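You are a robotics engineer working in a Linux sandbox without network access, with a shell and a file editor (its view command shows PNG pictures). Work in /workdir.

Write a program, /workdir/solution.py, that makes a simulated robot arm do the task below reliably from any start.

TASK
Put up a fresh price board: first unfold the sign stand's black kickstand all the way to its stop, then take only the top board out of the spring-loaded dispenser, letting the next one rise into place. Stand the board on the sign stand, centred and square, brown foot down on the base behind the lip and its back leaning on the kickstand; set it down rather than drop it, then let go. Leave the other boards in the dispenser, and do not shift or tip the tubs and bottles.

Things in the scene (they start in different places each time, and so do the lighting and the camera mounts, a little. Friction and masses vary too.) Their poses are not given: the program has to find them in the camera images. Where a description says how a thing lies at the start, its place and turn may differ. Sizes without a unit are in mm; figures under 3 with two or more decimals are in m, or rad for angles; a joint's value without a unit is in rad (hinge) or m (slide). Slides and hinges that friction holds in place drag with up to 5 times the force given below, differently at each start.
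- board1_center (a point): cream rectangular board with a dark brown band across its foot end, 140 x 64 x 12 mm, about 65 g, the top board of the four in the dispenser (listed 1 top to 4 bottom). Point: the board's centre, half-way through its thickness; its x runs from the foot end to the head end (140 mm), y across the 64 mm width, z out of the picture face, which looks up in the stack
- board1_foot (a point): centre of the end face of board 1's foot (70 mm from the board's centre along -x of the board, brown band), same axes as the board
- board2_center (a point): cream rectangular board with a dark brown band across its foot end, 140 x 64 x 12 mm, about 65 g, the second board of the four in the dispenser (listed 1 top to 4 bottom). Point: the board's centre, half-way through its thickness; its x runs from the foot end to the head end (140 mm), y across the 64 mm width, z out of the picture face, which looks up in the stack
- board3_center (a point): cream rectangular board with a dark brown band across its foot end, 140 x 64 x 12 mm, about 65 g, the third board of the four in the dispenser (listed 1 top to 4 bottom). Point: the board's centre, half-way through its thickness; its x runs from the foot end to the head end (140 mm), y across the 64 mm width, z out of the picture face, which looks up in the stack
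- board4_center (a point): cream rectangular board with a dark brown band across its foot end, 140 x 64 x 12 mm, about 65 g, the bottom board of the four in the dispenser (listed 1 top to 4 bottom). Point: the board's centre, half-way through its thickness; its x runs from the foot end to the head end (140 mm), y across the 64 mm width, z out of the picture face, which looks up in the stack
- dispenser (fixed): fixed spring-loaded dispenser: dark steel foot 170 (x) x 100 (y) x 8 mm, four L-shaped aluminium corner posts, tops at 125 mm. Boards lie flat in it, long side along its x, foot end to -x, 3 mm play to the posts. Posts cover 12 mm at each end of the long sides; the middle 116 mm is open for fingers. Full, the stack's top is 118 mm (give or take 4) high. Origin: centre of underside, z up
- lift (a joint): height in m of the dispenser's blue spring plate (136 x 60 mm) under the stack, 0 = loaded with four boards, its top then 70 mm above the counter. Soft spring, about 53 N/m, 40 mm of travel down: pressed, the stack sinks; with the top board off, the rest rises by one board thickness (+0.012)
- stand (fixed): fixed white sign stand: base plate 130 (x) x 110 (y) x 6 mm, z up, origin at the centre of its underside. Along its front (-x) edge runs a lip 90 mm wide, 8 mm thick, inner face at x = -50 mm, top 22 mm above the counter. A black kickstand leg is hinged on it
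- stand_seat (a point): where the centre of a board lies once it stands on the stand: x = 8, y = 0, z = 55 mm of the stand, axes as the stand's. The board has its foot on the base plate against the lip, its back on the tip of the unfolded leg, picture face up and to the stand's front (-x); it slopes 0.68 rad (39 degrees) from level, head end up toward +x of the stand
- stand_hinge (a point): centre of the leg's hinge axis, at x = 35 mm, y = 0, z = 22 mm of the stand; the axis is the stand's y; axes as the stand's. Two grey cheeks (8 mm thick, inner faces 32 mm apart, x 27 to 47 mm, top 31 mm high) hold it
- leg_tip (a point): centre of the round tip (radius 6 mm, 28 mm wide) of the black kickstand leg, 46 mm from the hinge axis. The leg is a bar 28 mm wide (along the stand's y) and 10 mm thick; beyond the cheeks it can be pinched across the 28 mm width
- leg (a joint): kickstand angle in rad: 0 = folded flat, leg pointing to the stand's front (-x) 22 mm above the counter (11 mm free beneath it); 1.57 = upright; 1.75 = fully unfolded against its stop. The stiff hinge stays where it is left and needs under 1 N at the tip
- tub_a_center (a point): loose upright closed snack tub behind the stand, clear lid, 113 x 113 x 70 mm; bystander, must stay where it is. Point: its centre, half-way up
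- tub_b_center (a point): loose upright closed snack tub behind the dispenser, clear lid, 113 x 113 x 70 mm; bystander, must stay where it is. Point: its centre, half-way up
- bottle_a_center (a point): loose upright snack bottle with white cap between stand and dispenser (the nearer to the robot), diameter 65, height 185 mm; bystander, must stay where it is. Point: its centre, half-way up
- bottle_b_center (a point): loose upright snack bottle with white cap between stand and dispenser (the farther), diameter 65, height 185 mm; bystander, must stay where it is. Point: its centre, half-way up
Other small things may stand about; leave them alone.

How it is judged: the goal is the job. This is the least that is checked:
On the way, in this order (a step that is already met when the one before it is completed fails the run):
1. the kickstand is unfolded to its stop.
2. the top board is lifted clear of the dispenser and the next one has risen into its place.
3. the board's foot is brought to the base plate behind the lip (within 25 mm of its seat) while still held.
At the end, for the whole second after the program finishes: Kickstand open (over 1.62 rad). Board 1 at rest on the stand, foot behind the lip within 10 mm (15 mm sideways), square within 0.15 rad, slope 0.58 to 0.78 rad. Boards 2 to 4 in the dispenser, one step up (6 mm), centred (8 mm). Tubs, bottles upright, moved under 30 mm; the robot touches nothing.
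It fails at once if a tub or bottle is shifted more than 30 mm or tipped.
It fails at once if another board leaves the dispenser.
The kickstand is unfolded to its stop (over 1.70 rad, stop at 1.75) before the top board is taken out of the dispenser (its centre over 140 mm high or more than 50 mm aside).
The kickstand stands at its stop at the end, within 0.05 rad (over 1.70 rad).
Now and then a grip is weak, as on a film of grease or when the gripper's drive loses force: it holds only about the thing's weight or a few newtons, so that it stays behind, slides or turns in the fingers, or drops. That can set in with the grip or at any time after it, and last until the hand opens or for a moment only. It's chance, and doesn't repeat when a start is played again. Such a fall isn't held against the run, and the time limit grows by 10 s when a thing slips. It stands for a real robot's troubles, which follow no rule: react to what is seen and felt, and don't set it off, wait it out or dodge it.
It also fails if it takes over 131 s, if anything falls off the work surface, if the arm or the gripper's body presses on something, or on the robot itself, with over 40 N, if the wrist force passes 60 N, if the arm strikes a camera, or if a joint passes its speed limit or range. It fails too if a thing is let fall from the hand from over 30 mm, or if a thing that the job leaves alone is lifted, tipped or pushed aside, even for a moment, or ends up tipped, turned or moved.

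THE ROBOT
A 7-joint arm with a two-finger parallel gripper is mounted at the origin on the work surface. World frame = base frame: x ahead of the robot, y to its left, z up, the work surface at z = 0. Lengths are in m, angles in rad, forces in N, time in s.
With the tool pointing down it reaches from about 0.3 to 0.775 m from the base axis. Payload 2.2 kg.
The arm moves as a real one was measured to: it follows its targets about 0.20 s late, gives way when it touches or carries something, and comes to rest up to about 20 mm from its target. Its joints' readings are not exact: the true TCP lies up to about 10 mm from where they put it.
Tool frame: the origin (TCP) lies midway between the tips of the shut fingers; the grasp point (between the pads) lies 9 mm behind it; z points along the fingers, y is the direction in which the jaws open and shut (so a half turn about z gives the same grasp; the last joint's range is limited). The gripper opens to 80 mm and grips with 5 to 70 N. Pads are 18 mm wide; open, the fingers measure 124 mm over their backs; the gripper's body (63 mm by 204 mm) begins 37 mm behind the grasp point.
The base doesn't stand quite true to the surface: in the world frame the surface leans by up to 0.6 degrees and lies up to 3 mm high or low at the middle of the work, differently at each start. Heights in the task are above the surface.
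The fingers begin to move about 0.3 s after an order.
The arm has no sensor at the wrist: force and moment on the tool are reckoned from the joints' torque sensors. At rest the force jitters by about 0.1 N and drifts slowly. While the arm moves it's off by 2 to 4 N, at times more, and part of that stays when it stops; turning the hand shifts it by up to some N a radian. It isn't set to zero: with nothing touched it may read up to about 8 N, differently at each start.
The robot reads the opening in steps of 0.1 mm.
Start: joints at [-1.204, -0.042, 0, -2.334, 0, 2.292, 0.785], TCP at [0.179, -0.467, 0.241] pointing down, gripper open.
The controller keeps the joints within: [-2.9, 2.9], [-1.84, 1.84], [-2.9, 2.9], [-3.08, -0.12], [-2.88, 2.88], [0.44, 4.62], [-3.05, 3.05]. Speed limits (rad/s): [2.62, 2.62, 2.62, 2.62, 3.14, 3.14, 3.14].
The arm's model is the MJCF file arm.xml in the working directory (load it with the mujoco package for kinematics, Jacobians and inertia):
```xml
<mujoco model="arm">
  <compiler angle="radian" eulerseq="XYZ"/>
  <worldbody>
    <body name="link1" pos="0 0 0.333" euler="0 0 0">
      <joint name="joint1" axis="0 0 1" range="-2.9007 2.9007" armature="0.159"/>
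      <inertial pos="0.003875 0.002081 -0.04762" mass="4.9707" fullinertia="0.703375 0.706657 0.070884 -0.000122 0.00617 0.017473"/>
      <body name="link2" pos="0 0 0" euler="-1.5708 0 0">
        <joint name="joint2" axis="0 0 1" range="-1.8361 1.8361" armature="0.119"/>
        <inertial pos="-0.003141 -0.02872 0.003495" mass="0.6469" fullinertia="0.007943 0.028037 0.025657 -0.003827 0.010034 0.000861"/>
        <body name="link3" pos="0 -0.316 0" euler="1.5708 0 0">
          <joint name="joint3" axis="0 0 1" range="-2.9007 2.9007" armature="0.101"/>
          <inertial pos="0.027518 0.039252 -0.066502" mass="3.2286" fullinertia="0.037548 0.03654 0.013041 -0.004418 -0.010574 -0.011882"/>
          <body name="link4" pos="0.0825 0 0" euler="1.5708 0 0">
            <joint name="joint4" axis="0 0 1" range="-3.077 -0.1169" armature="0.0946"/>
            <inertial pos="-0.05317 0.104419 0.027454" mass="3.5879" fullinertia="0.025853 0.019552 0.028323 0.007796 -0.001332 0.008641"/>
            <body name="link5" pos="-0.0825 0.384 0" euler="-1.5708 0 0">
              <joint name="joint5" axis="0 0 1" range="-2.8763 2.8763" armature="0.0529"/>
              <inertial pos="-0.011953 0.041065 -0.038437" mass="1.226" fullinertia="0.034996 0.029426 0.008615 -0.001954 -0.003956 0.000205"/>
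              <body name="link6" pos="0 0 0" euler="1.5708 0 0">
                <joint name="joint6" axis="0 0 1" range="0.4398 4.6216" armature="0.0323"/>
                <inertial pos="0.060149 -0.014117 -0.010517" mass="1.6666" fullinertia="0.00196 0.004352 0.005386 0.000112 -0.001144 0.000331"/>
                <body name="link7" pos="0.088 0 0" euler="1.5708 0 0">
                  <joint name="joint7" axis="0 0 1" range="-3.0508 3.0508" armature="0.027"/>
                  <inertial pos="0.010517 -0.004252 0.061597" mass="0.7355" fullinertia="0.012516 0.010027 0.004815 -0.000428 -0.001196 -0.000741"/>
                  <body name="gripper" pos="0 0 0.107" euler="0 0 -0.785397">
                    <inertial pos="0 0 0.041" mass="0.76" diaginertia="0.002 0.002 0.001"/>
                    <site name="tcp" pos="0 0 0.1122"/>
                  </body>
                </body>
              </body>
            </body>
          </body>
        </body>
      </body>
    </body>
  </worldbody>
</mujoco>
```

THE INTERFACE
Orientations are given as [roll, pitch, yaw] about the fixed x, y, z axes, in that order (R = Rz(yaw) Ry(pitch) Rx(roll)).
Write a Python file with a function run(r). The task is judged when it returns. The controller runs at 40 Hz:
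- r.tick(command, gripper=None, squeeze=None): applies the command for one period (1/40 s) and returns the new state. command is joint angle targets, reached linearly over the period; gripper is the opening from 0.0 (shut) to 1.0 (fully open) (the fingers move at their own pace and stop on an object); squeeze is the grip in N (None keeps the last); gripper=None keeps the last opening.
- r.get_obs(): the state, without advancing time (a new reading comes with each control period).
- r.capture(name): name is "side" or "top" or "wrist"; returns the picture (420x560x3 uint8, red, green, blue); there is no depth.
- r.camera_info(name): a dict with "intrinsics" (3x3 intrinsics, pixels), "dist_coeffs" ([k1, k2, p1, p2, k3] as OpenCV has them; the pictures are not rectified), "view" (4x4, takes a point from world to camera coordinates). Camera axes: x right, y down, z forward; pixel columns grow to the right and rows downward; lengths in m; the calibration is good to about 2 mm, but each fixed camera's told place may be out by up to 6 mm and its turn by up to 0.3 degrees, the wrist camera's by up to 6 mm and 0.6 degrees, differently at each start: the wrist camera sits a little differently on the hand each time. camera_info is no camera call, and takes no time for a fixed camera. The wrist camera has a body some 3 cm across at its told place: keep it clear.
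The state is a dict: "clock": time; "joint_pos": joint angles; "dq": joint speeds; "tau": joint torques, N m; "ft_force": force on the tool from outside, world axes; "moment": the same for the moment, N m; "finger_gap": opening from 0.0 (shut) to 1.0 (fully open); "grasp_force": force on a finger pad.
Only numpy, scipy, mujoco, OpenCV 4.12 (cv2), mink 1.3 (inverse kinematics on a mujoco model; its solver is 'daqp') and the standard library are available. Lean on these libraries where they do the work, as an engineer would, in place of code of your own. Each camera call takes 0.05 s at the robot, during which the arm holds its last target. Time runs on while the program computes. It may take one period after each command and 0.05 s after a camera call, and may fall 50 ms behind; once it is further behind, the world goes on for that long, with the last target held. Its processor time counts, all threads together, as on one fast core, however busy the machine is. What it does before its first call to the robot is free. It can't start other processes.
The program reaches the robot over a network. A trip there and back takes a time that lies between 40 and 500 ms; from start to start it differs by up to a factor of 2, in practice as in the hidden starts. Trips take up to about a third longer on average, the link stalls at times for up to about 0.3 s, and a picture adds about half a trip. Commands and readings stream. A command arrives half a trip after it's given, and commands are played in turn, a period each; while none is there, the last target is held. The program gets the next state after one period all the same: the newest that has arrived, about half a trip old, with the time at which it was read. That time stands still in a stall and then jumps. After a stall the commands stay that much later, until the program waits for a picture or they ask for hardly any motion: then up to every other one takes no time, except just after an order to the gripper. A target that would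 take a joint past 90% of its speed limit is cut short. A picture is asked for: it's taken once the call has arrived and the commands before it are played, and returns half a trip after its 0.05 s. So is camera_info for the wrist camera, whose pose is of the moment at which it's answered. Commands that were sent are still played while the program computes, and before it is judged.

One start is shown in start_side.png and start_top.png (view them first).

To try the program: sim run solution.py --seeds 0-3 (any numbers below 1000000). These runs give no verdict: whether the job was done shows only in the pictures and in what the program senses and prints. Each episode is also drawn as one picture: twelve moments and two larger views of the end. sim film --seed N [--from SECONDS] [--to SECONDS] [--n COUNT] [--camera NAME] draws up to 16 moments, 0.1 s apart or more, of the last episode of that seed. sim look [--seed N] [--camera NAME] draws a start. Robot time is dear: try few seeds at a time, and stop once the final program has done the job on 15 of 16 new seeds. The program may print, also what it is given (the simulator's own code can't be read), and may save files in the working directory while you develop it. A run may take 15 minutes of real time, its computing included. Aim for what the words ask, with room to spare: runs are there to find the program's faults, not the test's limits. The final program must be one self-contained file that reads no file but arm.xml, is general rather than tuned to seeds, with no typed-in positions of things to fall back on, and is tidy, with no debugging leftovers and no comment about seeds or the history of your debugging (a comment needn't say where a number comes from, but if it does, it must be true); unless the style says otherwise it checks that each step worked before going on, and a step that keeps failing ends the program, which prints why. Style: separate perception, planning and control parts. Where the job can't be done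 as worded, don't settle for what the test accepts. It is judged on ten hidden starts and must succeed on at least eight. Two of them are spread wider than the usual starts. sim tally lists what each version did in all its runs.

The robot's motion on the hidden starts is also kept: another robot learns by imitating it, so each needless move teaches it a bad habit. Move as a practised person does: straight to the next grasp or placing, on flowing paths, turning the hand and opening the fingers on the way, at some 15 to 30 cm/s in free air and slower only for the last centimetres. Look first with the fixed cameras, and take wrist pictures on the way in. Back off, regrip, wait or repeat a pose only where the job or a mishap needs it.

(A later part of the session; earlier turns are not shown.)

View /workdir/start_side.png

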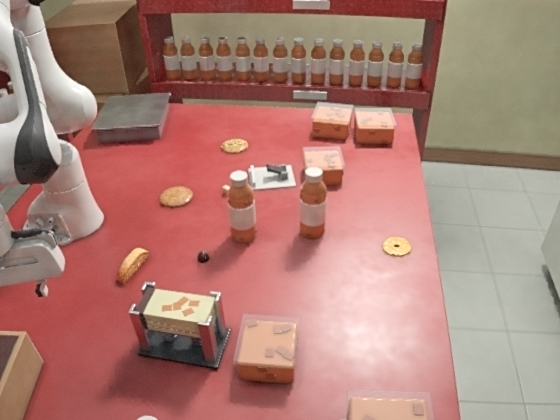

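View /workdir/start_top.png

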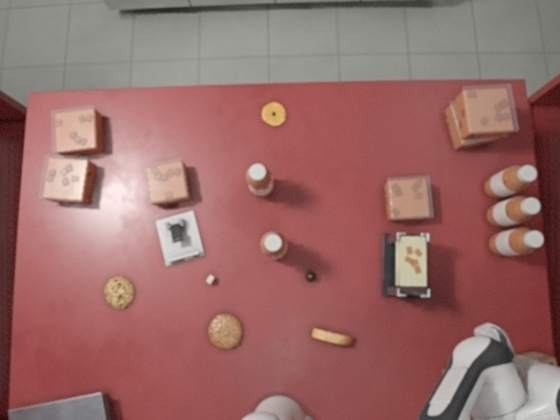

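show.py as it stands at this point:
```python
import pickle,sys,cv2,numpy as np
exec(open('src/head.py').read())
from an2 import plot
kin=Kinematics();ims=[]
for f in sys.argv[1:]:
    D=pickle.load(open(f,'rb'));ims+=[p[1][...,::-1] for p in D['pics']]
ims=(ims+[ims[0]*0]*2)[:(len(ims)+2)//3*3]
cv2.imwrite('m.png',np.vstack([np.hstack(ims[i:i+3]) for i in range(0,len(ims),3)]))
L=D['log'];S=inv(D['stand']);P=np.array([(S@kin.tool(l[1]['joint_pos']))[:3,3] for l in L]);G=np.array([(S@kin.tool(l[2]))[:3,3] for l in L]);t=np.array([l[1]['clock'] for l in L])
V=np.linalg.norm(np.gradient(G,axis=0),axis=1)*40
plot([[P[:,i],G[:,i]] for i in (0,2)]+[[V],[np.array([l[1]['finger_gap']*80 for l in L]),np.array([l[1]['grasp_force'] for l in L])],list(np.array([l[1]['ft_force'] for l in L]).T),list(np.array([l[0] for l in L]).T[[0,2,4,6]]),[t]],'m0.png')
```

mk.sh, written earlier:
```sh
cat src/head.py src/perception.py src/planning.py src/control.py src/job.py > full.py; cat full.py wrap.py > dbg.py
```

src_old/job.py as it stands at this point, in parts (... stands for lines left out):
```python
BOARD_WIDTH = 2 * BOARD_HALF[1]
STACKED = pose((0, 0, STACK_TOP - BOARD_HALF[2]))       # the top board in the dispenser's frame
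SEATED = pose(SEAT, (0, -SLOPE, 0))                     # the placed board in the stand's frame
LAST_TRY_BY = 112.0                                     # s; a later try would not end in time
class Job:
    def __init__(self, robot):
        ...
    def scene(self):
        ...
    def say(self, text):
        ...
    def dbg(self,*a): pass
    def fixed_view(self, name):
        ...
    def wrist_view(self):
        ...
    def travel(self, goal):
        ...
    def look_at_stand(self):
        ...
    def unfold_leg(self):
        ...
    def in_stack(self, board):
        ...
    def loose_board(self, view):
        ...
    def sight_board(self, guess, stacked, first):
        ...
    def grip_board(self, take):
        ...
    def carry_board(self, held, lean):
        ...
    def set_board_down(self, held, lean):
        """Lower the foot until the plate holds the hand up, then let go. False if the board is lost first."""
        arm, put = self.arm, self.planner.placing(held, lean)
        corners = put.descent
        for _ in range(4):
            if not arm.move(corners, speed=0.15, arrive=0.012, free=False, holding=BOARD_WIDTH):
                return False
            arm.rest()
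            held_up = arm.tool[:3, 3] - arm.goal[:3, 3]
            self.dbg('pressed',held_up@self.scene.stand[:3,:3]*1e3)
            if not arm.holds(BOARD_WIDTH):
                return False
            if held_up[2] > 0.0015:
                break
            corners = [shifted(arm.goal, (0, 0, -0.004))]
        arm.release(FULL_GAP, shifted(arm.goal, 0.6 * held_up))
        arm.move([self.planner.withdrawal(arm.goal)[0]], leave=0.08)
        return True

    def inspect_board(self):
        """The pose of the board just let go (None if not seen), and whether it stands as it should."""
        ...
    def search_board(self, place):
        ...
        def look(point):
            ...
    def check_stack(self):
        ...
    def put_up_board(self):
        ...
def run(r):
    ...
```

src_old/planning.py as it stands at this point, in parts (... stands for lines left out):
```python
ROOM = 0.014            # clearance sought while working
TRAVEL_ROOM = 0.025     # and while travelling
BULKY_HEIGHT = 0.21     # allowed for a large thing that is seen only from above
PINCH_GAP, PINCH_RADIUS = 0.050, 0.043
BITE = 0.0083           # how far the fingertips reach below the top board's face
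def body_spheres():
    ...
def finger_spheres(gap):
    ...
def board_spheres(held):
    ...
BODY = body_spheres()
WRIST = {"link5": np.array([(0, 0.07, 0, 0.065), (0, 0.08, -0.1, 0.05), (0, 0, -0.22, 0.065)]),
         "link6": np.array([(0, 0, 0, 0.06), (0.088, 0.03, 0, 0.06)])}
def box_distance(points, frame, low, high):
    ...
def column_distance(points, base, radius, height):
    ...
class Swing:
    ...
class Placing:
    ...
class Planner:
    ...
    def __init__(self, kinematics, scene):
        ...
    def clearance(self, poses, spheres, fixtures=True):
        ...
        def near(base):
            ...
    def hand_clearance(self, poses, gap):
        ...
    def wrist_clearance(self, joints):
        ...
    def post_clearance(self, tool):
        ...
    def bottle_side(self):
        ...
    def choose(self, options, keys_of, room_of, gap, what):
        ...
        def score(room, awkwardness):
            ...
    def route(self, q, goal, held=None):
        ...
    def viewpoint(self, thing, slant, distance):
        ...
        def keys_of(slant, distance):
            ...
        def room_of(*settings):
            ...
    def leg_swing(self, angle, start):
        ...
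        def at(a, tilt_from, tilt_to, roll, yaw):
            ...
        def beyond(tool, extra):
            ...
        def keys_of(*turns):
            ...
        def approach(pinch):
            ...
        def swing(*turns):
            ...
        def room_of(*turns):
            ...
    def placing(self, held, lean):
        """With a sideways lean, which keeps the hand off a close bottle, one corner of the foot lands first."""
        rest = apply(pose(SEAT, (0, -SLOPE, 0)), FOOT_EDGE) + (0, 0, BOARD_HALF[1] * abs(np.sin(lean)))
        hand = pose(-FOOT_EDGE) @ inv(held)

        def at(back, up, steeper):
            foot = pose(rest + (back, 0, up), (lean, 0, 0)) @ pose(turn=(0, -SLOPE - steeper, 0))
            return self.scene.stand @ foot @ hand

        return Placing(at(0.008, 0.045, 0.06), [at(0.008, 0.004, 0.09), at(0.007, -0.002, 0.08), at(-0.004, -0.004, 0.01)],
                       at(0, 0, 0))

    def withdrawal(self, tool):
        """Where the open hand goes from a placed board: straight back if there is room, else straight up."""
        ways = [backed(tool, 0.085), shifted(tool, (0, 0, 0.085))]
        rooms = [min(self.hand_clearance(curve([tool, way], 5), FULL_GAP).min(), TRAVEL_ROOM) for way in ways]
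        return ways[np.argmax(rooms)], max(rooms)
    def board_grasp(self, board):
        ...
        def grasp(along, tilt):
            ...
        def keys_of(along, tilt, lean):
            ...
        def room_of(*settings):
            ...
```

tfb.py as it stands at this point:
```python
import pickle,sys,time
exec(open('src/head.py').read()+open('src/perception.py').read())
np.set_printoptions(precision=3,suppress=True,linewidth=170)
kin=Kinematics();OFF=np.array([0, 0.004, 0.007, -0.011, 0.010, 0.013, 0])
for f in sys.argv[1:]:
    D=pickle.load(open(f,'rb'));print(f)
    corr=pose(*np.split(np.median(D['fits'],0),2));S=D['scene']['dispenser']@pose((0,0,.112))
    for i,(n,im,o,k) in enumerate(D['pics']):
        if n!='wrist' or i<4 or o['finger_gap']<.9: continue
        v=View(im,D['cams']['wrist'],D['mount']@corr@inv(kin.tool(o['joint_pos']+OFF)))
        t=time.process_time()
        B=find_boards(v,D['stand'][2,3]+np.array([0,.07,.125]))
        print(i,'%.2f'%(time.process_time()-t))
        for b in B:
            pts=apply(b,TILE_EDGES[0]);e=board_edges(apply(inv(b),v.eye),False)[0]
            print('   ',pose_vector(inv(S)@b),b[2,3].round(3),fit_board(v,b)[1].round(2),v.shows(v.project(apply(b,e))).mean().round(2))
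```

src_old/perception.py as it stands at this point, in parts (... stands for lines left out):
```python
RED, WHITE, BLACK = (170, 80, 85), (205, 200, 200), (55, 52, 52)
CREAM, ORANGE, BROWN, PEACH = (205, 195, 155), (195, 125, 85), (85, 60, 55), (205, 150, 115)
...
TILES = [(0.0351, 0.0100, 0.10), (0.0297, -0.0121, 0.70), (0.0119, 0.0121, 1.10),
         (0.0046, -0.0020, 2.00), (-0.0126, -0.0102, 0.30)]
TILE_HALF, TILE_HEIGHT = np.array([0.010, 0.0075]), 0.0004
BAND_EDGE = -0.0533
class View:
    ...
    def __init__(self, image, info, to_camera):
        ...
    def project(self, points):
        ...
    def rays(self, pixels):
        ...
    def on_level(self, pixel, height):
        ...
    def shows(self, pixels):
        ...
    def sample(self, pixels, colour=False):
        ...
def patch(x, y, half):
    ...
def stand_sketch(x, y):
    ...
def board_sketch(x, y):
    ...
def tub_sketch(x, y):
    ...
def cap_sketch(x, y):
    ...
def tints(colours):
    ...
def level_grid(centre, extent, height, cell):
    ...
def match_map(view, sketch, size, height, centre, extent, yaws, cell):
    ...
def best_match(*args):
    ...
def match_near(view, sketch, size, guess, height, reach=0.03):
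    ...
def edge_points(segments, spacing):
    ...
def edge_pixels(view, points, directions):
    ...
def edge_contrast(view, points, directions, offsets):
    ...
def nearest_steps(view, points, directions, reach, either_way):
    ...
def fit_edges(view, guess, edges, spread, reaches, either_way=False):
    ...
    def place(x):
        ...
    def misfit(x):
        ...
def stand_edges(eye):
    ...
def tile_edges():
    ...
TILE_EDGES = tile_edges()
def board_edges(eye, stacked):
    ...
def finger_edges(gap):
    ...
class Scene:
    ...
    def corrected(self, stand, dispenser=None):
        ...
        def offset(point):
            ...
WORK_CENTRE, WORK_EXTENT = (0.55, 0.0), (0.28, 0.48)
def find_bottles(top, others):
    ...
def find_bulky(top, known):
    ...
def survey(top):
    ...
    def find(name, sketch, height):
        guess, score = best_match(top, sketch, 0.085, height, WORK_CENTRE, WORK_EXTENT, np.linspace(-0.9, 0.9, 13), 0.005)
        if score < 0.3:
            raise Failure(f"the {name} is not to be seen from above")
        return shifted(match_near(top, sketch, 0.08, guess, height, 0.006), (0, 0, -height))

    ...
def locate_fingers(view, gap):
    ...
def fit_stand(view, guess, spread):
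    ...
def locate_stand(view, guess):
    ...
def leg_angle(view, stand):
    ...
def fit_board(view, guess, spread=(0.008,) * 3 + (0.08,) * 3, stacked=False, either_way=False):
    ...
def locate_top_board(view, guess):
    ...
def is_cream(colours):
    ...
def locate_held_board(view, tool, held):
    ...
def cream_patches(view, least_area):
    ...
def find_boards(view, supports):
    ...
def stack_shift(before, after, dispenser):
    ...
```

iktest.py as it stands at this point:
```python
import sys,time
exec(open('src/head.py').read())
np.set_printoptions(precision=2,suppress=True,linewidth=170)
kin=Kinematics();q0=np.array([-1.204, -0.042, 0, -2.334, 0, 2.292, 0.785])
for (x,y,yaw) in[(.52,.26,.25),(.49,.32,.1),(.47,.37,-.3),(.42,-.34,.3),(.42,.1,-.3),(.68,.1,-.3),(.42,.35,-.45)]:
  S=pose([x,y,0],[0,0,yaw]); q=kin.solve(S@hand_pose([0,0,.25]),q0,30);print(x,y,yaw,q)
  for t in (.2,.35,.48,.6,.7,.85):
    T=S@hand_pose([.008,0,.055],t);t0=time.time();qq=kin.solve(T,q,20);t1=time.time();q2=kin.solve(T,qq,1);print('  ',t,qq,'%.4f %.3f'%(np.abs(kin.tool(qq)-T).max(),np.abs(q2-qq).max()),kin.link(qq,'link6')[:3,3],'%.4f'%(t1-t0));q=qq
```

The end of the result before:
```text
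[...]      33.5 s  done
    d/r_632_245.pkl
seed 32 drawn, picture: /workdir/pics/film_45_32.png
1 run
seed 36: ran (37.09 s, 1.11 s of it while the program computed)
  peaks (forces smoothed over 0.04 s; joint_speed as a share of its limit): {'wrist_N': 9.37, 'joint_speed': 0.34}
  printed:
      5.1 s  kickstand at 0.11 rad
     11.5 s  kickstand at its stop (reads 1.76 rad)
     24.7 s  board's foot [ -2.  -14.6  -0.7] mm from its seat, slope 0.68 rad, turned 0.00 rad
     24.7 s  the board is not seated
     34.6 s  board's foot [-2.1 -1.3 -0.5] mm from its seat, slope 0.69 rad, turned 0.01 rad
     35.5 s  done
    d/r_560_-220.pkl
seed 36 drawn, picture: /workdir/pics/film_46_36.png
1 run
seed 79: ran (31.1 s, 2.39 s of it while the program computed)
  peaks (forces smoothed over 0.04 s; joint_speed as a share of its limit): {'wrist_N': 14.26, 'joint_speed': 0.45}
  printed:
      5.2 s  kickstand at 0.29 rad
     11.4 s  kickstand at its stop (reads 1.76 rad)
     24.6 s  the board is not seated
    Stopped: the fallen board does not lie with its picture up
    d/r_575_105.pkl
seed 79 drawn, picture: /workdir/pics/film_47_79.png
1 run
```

```bash
cd /workdir; export OMP_NUM_THREADS=1 OPENBLAS_NUM_THREADS=1; python show.py d/r_575_105.pkl; python tfb.py d/r_575_105.pkl
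```

View /workdir/m.png

View /workdir/pics/film_47_79.png

```text
d/r_575_105.pkl
4 0.50
    [-0.     0.    -0.     0.001 -0.003 -0.   ] 0.112 0.91 1.0
```

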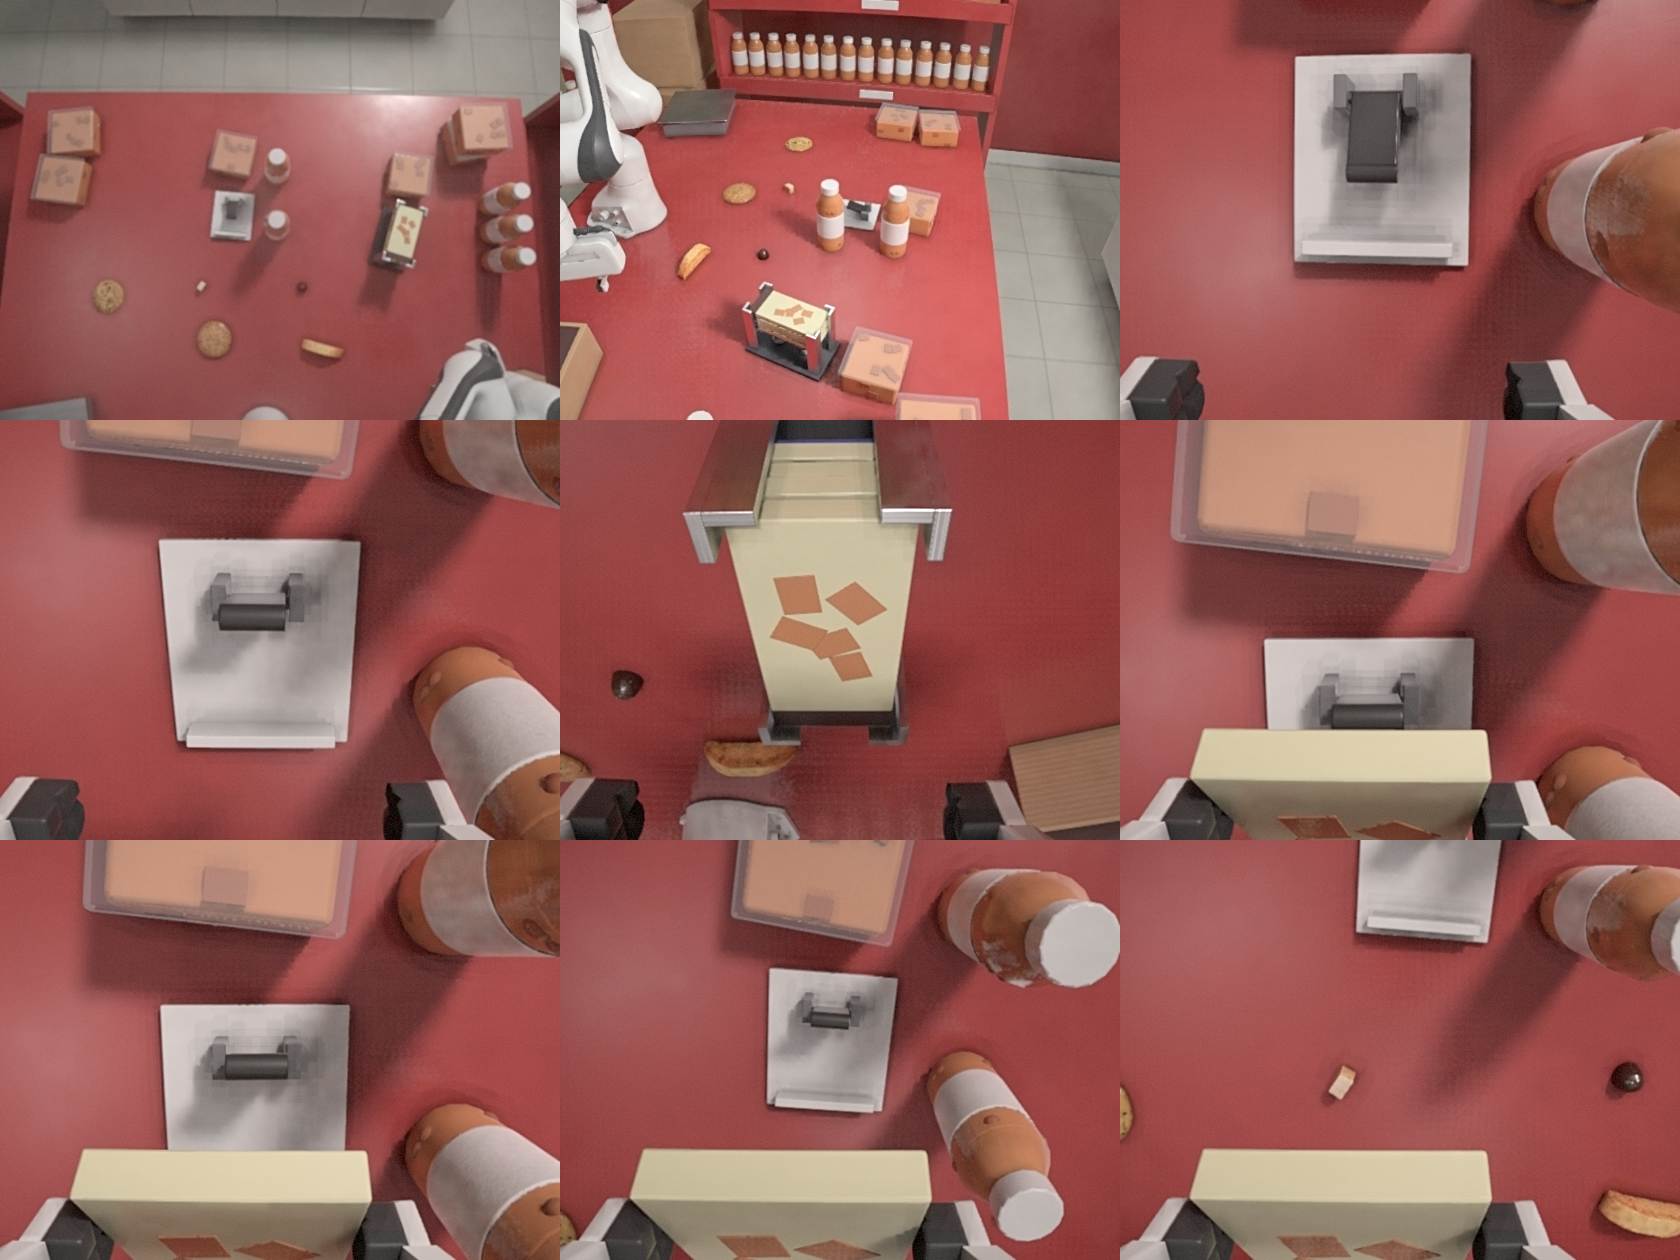

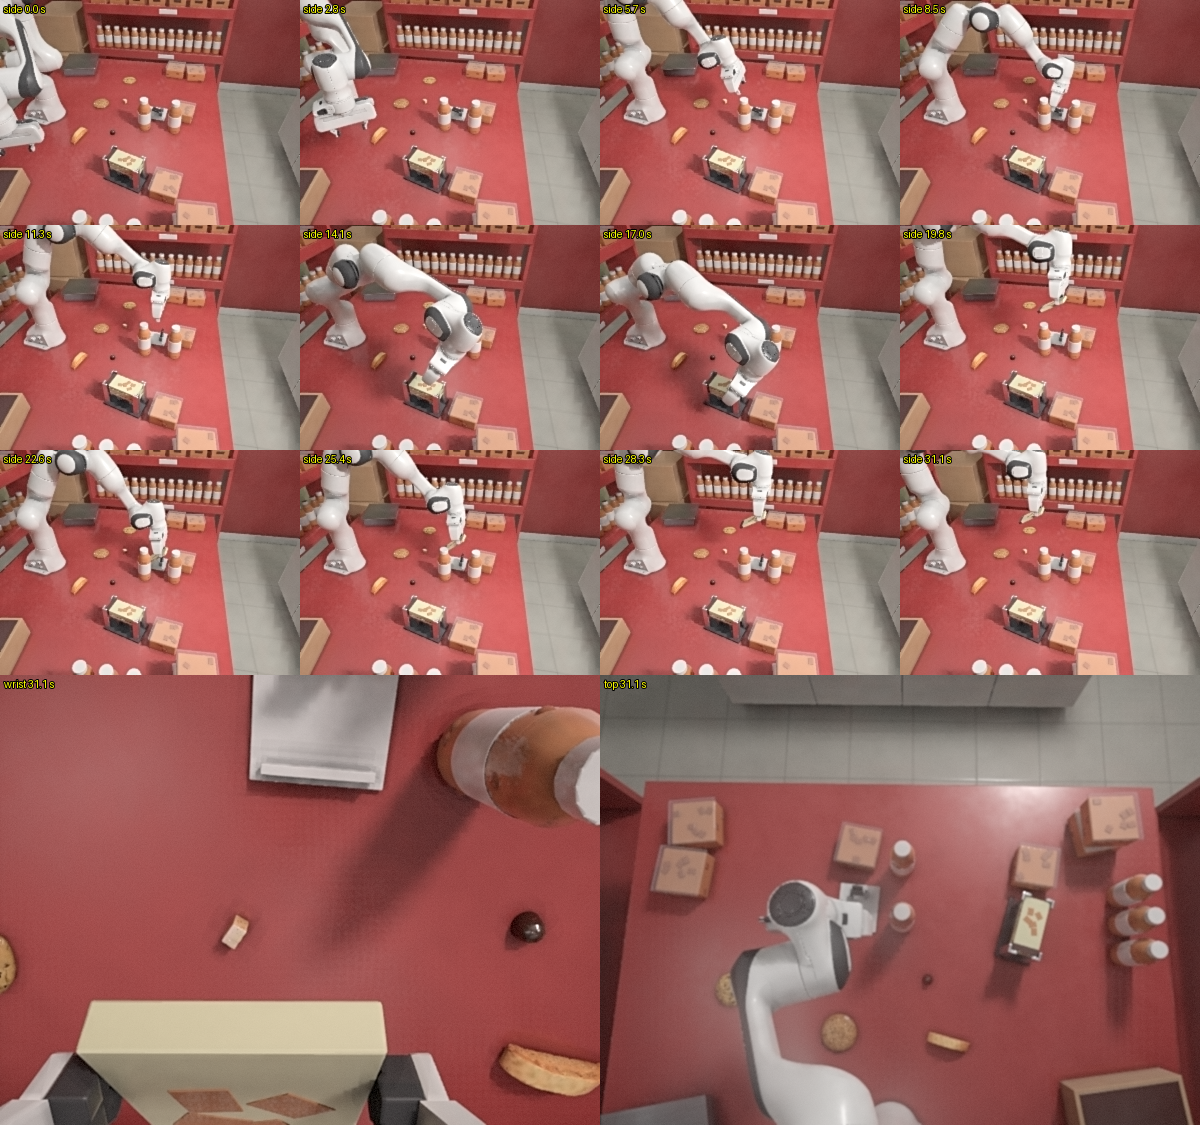

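```bash
cd /workdir; python - <<'E'
def sub(f,a,b):
    s=open(f).read(); assert s.count(a)==1,(f,a,s.count(a)); open(f,'w').write(s.replace(a,b))
sub('src/job.py','''leave=0.08)
        return True
''','''leave=0.08)
        if not arm.wait(lambda: not arm.holds(BOARD_WIDTH), 1.0):
            raise Failure("the fingers do not open")
        return True
''')
E
sh mk.sh; cp full.py solution.py; awk 'length>120{print FILENAME": "FNR": "length}' solution.py; python - <<'E'
import ast,re,collections
s=open('/workdir/solution.py').read();t=ast.parse(s)
names=collections.Counter(re.findall(r'[A-Za-z_]\w*',s))
defs=set()
for n in ast.walk(t):
    if isinstance(n,(ast.FunctionDef,ast.ClassDef)):defs.add(n.name)
    if isinstance(n,ast.Name) and isinstance(n.ctx,ast.Store):defs.add(n.id)
    if isinstance(n,ast.Attribute) and isinstance(n.ctx,ast.Store):defs.add(n.attr)
    if isinstance(n,ast.alias):defs.add(n.asname or n.name)
print([d for d in defs if names[d]<2])
for f in ast.walk(t):
    if isinstance(f,ast.FunctionDef):
        st={n.id for n in ast.walk(f) if isinstance(n,ast.Name) and isinstance(n.ctx,ast.Store)}|{a.arg for a in f.args.args}
        ld={n.id for n in ast.walk(f) if isinstance(n,ast.Name) and isinstance(n.ctx,ast.Load)}
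        if st-ld-{'_','self'}: print(f.name,st-ld-{'_','self'})
E
grep -n "seated\b\|\.seated\|dbg\|seed" solution.py; grep -n "#" solution.py
```

```text
solution.py: 495: 122
solution.py: 888: 123
['run']
709:    seated: np.ndarray
907:            take, above, seated = keys_of(*settings)
908:            poses = np.r_[curve([shifted(take, (0, 0, 0.085)), take], 4), curve([above, seated], 4)]
909:            return min(self.hand_clearance(poses, FULL_GAP).min(), self.withdrawal(seated)[1],
1320:                board, seated = self.inspect_board()
1321:                if seated:
1324:                self.say("the board is not seated")
26:# ======================================================================== geometry
30:PAD_HALF = 0.009                        # half a pad's width; also grasp point to fingertip
32:HINGE = np.array([0.035, 0.0, 0.022])   # in the stand's frame
39:FOOT_EDGE = BOARD_HALF * [-1, 0, -1]     # the edge that a leaning board stands on
197:# ======================================================================== perception
202:# The picture on a board, as measured in wrist pictures: five 20 x 15 mm tiles (x, y, turn).
242:# ---- coarse search: a level slice of the picture is matched with a sketch of the thing
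312:# ---- fine fit: edges of a model are laid on brightness steps in the picture
432:# ---- what the job asks of the cameras
441:    bulky: list             # (point, radius) of large things that the task does not name
517:    view.green = view.green ** 2 / 100      # favours a pad's back edge over the lit bevel beside it
645:# ======================================================================== planning
647:ROOM = 0.014            # clearance sought while working
648:TRAVEL_ROOM = 0.025     # and while travelling
649:BULKY_HEIGHT = 0.21     # allowed for a large thing that is seen only from above
651:BITE = 0.0083           # how far the fingertips reach below the top board's face
653:# Boxes by their corners: a post and the foot in one quadrant of the dispenser; plate, lip, cheeks and leg.
699:    arc: list               # ends beyond the stop, so that the soft arm presses the leg home
708:    descent: list           # ends a little inside the plate and the lip
728:            columns.append((np.zeros(3), 0.115, 0.4))       # the robot's own base
920:# ======================================================================== control
935:    # True minus read joint angles, fitted to wrist pictures of the stand from different poses.
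944:        self.q = self.joints                            # where the joints are meant to be
946:        self.sliding = np.zeros(7)                      # direction in which friction was last overcome
947:        self.trim = np.zeros(7)                         # integrated torque
948:        self.periods, self.free_for = 0, 0              # periods in all, and since the last contact
950:        self.lost_at = None                             # where a thing left the fingers during a motion
984:            # The delay varies, so the reading is compared with the nearest of the recent targets.
1085:# ======================================================================== the job
1088:STACKED = pose((0, 0, STACK_TOP - BOARD_HALF[2]))       # the top board in the dispenser's frame
1089:SEATED = pose(SEAT, (0, -SLOPE, 0))                     # the placed board in the stand's frame
1090:LAST_TRY_BY = 112.0                                     # s; a later try would not end in time
1128:    # ---- the kickstand
1151:        self.travel(self.planner.viewpoint(self.scene.stand, 0.36, 0.185))     # from above, the angle is unclear
1167:            if angle >= LEG_STOP - 0.005:       # the stop reads as about 1.77
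1173:    # ---- the board
```

```bash
cd /workdir; python - <<'E'
def sub(f,a,b):
    s=open(f).read(); assert s.count(a)==1,(f,a,s.count(a)); open(f,'w').write(s.replace(a,b))
sub('src/planning.py','''    descent: list           # ends a little inside the plate and the lip
    seated: np.ndarray
''','''    descent: list           # ends a little inside the plate and the lip
''')
sub('src/planning.py','''        return Placing(at(0.008, 0.045, 0.06), [at(0.008, 0.004, 0.09), at(0.007, -0.002, 0.08), at(-0.004, -0.004, 0.01)],
                       at(0, 0, 0))
''','''        return Placing(at(0.008, 0.045, 0.06),
                       [at(0.008, 0.004, 0.09), at(0.007, -0.002, 0.08), at(-0.004, -0.004, 0.01)])
''')
sub('src/perception.py','''        guess, score = best_match(top, sketch, 0.085, height, WORK_CENTRE, WORK_EXTENT, np.linspace(-0.9, 0.9, 13), 0.005)
''','''        yaws = np.linspace(-0.9, 0.9, 13)
        guess, score = best_match(top, sketch, 0.085, height, WORK_CENTRE, WORK_EXTENT, yaws, 0.005)
''')
sub('src/head.py','[-1, 0, -1]     #','[-1, 0, -1]    #')
E
sh mk.sh; cp full.py solution.py; sim run solution.py --seeds 200-203
```

```text
seed 200: ran (25.52 s, 0.68 s of it while the program computed)
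  peaks (forces smoothed over 0.04 s; joint_speed as a share of its limit): {'wrist_N': 10.96, 'joint_speed': 0.34}
  printed:
      4.6 s  kickstand at 0.15 rad
     10.6 s  kickstand at its stop (reads 1.77 rad)
     23.4 s  board's foot [-1.9  1.5 -1. ] mm from its seat, slope 0.68 rad, turned -0.00 rad
     24.0 s  done
seed 201: ran (25.17 s, 0.76 s of it while the program computed)
  peaks (forces smoothed over 0.04 s; joint_speed as a share of its limit): {'wrist_N': 8.96, 'joint_speed': 0.47}
  printed:
      4.5 s  kickstand at 0.38 rad
     10.6 s  kickstand at its stop (reads 1.77 rad)
     23.1 s  board's foot [ 1.1 -1.5 -0.9] mm from its seat, slope 0.68 rad, turned 0.00 rad
     23.7 s  done
seed 202: ran (23.6 s, 0.69 s of it while the program computed)
  peaks (forces smoothed over 0.04 s; joint_speed as a share of its limit): {'wrist_N': 15.28, 'joint_speed': 0.39}
  printed:
      3.9 s  kickstand at 0.23 rad
      9.7 s  kickstand at its stop (reads 1.78 rad)
     21.6 s  board's foot [ 0.1 -1.  -1.3] mm from its seat, slope 0.67 rad, turned 0.00 rad
     22.1 s  done
seed 203: ran (30.57 s, 0.99 s of it while the program computed)
  peaks (forces smoothed over 0.04 s; joint_speed as a share of its limit): {'wrist_N': 13.74, 'joint_speed': 0.49}
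  printed:
      4.7 s  kickstand at 0.08 rad
     11.1 s  kickstand at 1.72 rad
     16.1 s  kickstand at its stop (reads 1.77 rad)
     28.5 s  board's foot [ 0.6  0.1 -0.3] mm from its seat, slope 0.66 rad, turned 0.02 rad
     29.1 s  done
seed 200 drawn, picture: /workdir/pics/film_51_200.png
seed 201 drawn, picture: /workdir/pics/film_51_201.png
seed 202 drawn, picture: /workdir/pics/film_51_202.png
seed 203 drawn, picture: /workdir/pics/film_51_203.png
4 run
```

View /workdir/pics/film_51_203.png

```bash
cd /workdir; sim film --seed 203 --from 7 --to 17 --n 16 --camera wrist
```

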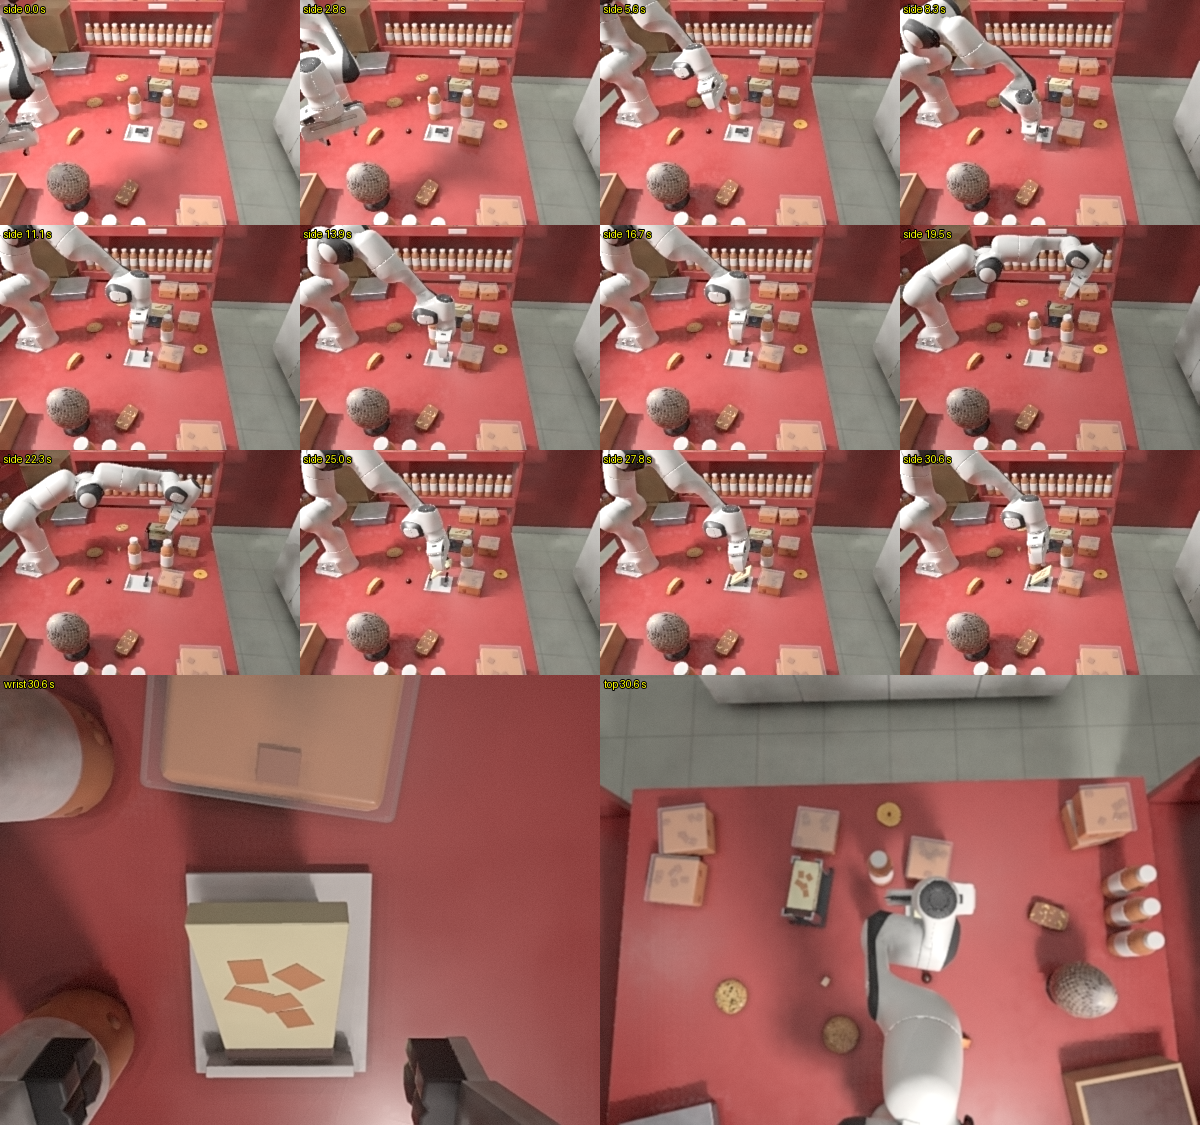

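```text
picture: /workdir/pics/part_1_203.png
```

View /workdir/pics/part_1_203.png

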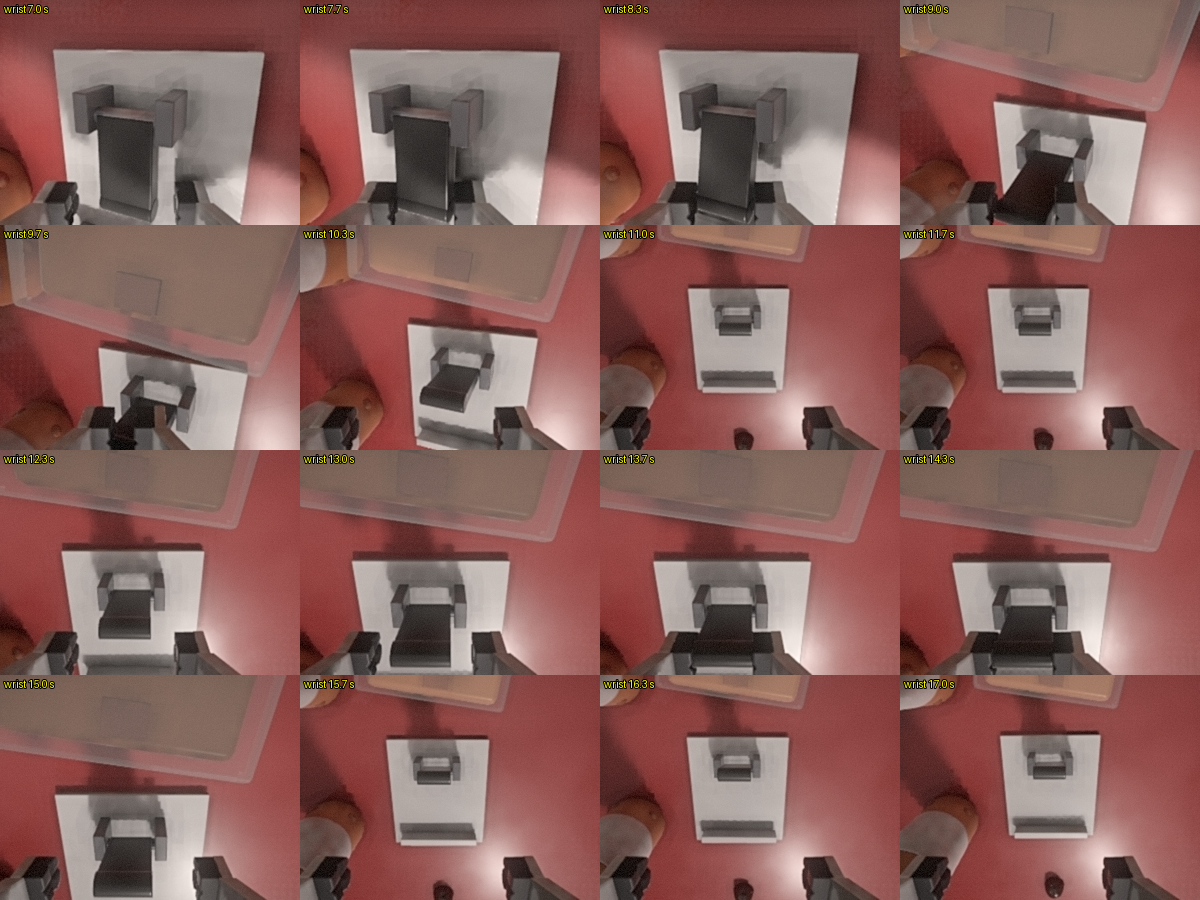

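```bash
cd /workdir; sim run solution.py --seeds 204-209
```

```text
seed 204: ran (25.35 s, 0.62 s of it while the program computed)
  peaks (forces smoothed over 0.04 s; joint_speed as a share of its limit): {'wrist_N': 10.31, 'joint_speed': 0.44}
  printed:
      3.9 s  kickstand at 0.35 rad
      9.6 s  kickstand at its stop (reads 1.77 rad)
     23.3 s  board's foot [-1.9  1.5 -0.8] mm from its seat, slope 0.68 rad, turned -0.01 rad
     23.9 s  done
seed 205: ran (26.86 s, 0.68 s of it while the program computed)
  peaks (forces smoothed over 0.04 s; joint_speed as a share of its limit): {'wrist_N': 10.24, 'joint_speed': 0.36}
  printed:
      4.5 s  kickstand at 0.12 rad
     10.5 s  kickstand at its stop (reads 1.76 rad)
     24.7 s  board's foot [-1.9  2.2 -0.9] mm from its seat, slope 0.68 rad, turned -0.00 rad
     25.4 s  done
seed 206: ran (27.02 s, 1.04 s of it while the program computed)
  peaks (forces smoothed over 0.04 s; joint_speed as a share of its limit): {'wrist_N': 15.48, 'joint_speed': 0.42}
  printed:
      5.0 s  kickstand at 0.36 rad
     11.7 s  kickstand at its stop (reads 1.77 rad)
     24.7 s  board's foot [ 0.5 -0.9 -1.2] mm from its seat, slope 0.67 rad, turned 0.00 rad
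     25.5 s  done
seed 207: ran (26.63 s, 0.73 s of it while the program computed)
  peaks (forces smoothed over 0.04 s; joint_speed as a share of its limit): {'wrist_N': 10.49, 'joint_speed': 0.35}
  printed:
      5.0 s  kickstand at 0.19 rad
     11.3 s  kickstand at its stop (reads 1.76 rad)
     24.3 s  board's foot [ 0.1  1.3 -1.1] mm from its seat, slope 0.68 rad, turned -0.00 rad
     25.1 s  done
seed 208: ran (25.3 s, 0.78 s of it while the program computed)
  peaks (forces smoothed over 0.04 s; joint_speed as a share of its limit): {'wrist_N': 10.26, 'joint_speed': 0.41}
  printed:
      4.3 s  kickstand at 0.47 rad
     10.0 s  kickstand at its stop (reads 1.77 rad)
     23.3 s  board's foot [ 0.9 -0.3 -0.6] mm from its seat, slope 0.67 rad, turned 0.00 rad
     23.8 s  done
seed 209: ran (27.27 s, 0.71 s of it while the program computed)
  peaks (forces smoothed over 0.04 s; joint_speed as a share of its limit): {'wrist_N': 10.42, 'joint_speed': 0.35}
  printed:
      5.9 s  kickstand at 0.29 rad
     11.9 s  kickstand at its stop (reads 1.77 rad)
     25.1 s  board's foot [ 0.7 -0.6 -0.5] mm from its seat, slope 0.68 rad, turned -0.00 rad
     25.8 s  done
seed 204 drawn, picture: /workdir/pics/film_57_204.png
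seed 205 drawn, picture: /workdir/pics/film_57_205.png
seed 206 drawn, picture: /workdir/pics/film_57_206.png
seed 207 drawn, picture: /workdir/pics/film_57_207.png
seed 208 drawn, picture: /workdir/pics/film_57_208.png
seed 209 drawn, picture: /workdir/pics/film_57_209.png
6 run
```

```bash
cd /workdir; sim run solution.py --seeds 210-215
```

```text
seed 210: ran (27.64 s, 0.92 s of it while the program computed)
  peaks (forces smoothed over 0.04 s; joint_speed as a share of its limit): {'wrist_N': 8.74, 'joint_speed': 0.37}
  printed:
      5.9 s  kickstand at 0.08 rad
     12.4 s  kickstand at its stop (reads 1.76 rad)
     25.4 s  board's foot [-0.9 -0.7 -2.8] mm from its seat, slope 0.67 rad, turned 0.00 rad
     26.1 s  done
seed 211: ran (27.65 s, 0.84 s of it while the program computed)
  peaks (forces smoothed over 0.04 s; joint_speed as a share of its limit): {'wrist_N': 14.26, 'joint_speed': 0.41}
  printed:
      5.2 s  kickstand at 0.33 rad
     11.9 s  kickstand at its stop (reads 1.77 rad)
     25.3 s  board's foot [-3.2  0.4 -1. ] mm from its seat, slope 0.69 rad, turned 0.00 rad
     26.1 s  done
seed 212: ran (28.77 s, 0.9 s of it while the program computed)
  peaks (forces smoothed over 0.04 s; joint_speed as a share of its limit): {'wrist_N': 11.28, 'joint_speed': 0.36}
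  printed:
      6.5 s  kickstand at 0.21 rad
     12.8 s  kickstand at its stop (reads 1.78 rad)
     26.4 s  board's foot [ 0.7 -1.2 -1.2] mm from its seat, slope 0.67 rad, turned 0.00 rad
     27.2 s  done
seed 213: ran (24.62 s, 0.62 s of it while the program computed)
  peaks (forces smoothed over 0.04 s; joint_speed as a share of its limit): {'wrist_N': 10.0, 'joint_speed': 0.36}
  printed:
      5.1 s  kickstand at 0.20 rad
     10.8 s  kickstand at its stop (reads 1.76 rad)
     22.7 s  board's foot [-1.8  1.1 -0.6] mm from its seat, slope 0.68 rad, turned -0.00 rad
     23.2 s  done
seed 214: ran (24.43 s, 0.92 s of it while the program computed)
  peaks (forces smoothed over 0.04 s; joint_speed as a share of its limit): {'wrist_N': 10.17, 'joint_speed': 0.36}
  printed:
      4.2 s  kickstand at 0.25 rad
      9.9 s  kickstand at its stop (reads 1.78 rad)
     22.5 s  board's foot [-2.1 -0.6 -0.8] mm from its seat, slope 0.68 rad, turned 0.01 rad
     23.0 s  done
seed 215: ran (24.9 s, 0.66 s of it while the program computed)
  peaks (forces smoothed over 0.04 s; joint_speed as a share of its limit): {'wrist_N': 10.26, 'joint_speed': 0.39}
  printed:
      3.9 s  kickstand at 0.27 rad
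      9.6 s  kickstand at its stop (reads 1.78 rad)
     23.0 s  board's foot [-2.2  2.  -0.8] mm from its seat, slope 0.67 rad, turned -0.00 rad
     23.5 s  done
seed 210 drawn, picture: /workdir/pics/film_63_210.png
seed 211 drawn, picture: /workdir/pics/film_63_211.png
seed 212 drawn, picture: /workdir/pics/film_63_212.png
seed 213 drawn, picture: /workdir/pics/film_63_213.png
seed 214 drawn, picture: /workdir/pics/film_63_214.png
seed 215 drawn, picture: /workdir/pics/film_63_215.png
6 run
```

```bash
cd /workdir; python - <<'E'
import cv2,glob,numpy as np
F=[sorted(glob.glob(f'pics/film_[56]*_{s}.png'))[-1] for s in range(200,216)]
I=[cv2.imread(f) for f in F]
T=[np.hstack([cv2.resize(i[675:,:600],(240,180),interpolation=cv2.INTER_AREA),cv2.resize(i[490:640,970:1170],(240,180),interpolation=cv2.INTER_CUBIC)]) for i in I]
cv2.imwrite('m.png',np.vstack([np.hstack(T[k:k+4]) for k in range(0,16,4)]))
E
sim tally | tail -10; sim film --seed 202 --from 14 --to 23.5 --n 12 --camera side; cmp full.py solution.py; grep -n "open(\|pickle\|dbg\|seed" solution.py
```

View /workdir/m.png

```text
version 9, press.py: 3 runs, on seeds 3,14,24; peak wrist force 1 N, highest fall 0 mm, largest shift of a thing to be left alone 0 mm
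version 10, dbg.py: 6 runs, on seeds 26-31; peak wrist force 15 N, highest fall 0 mm, largest shift of a thing to be left alone 0 mm
version 11, drop.py: 4 runs, on seeds 2,9,21,25; peak wrist force 25 N, highest fall 200 mm, largest shift of a thing to be left alone 1 mm
version 12, drop.py: 1 runs, on seeds 32; peak wrist force 12 N, highest fall 1 mm, largest shift of a thing to be left alone 0 mm
version 13, drop.py: 1 runs, on seeds 33; peak wrist force 11 N, highest fall 68 mm, largest shift of a thing to be left alone 0 mm
version 14, drop.py: 1 runs, on seeds 36; peak wrist force 9 N, highest fall 2 mm, largest shift of a thing to be left alone 0 mm
version 15, drop.py: 1 runs, on seeds 32; peak wrist force 12 N, highest fall 2 mm, largest shift of a thing to be left alone 0 mm
version 16, drop.py: 1 runs, on seeds 36; peak wrist force 9 N, highest fall 0 mm, largest shift of a thing to be left alone 0 mm
version 17, drop.py: 1 runs, on seeds 79; peak wrist force 14 N, highest fall 0 mm, largest shift of a thing to be left alone 0 mm
version 18, solution.py as it stands: 16 runs, on seeds 200-215; peak wrist force 16 N, highest fall 0 mm, largest shift of a thing to be left alone 0 mm
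picture: /workdir/pics/part_2_202.png
```

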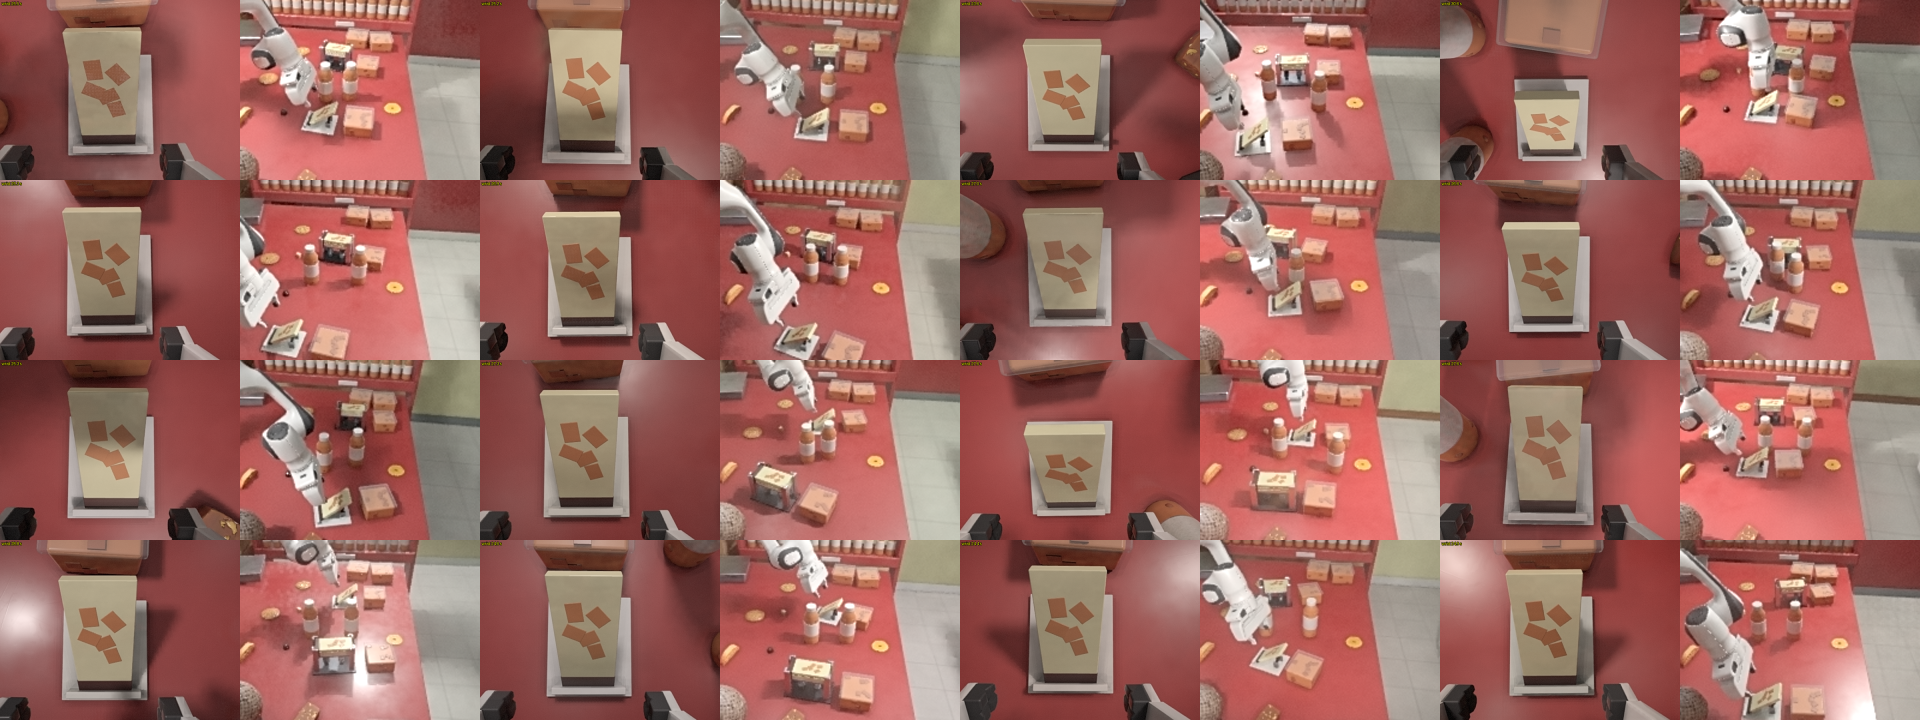

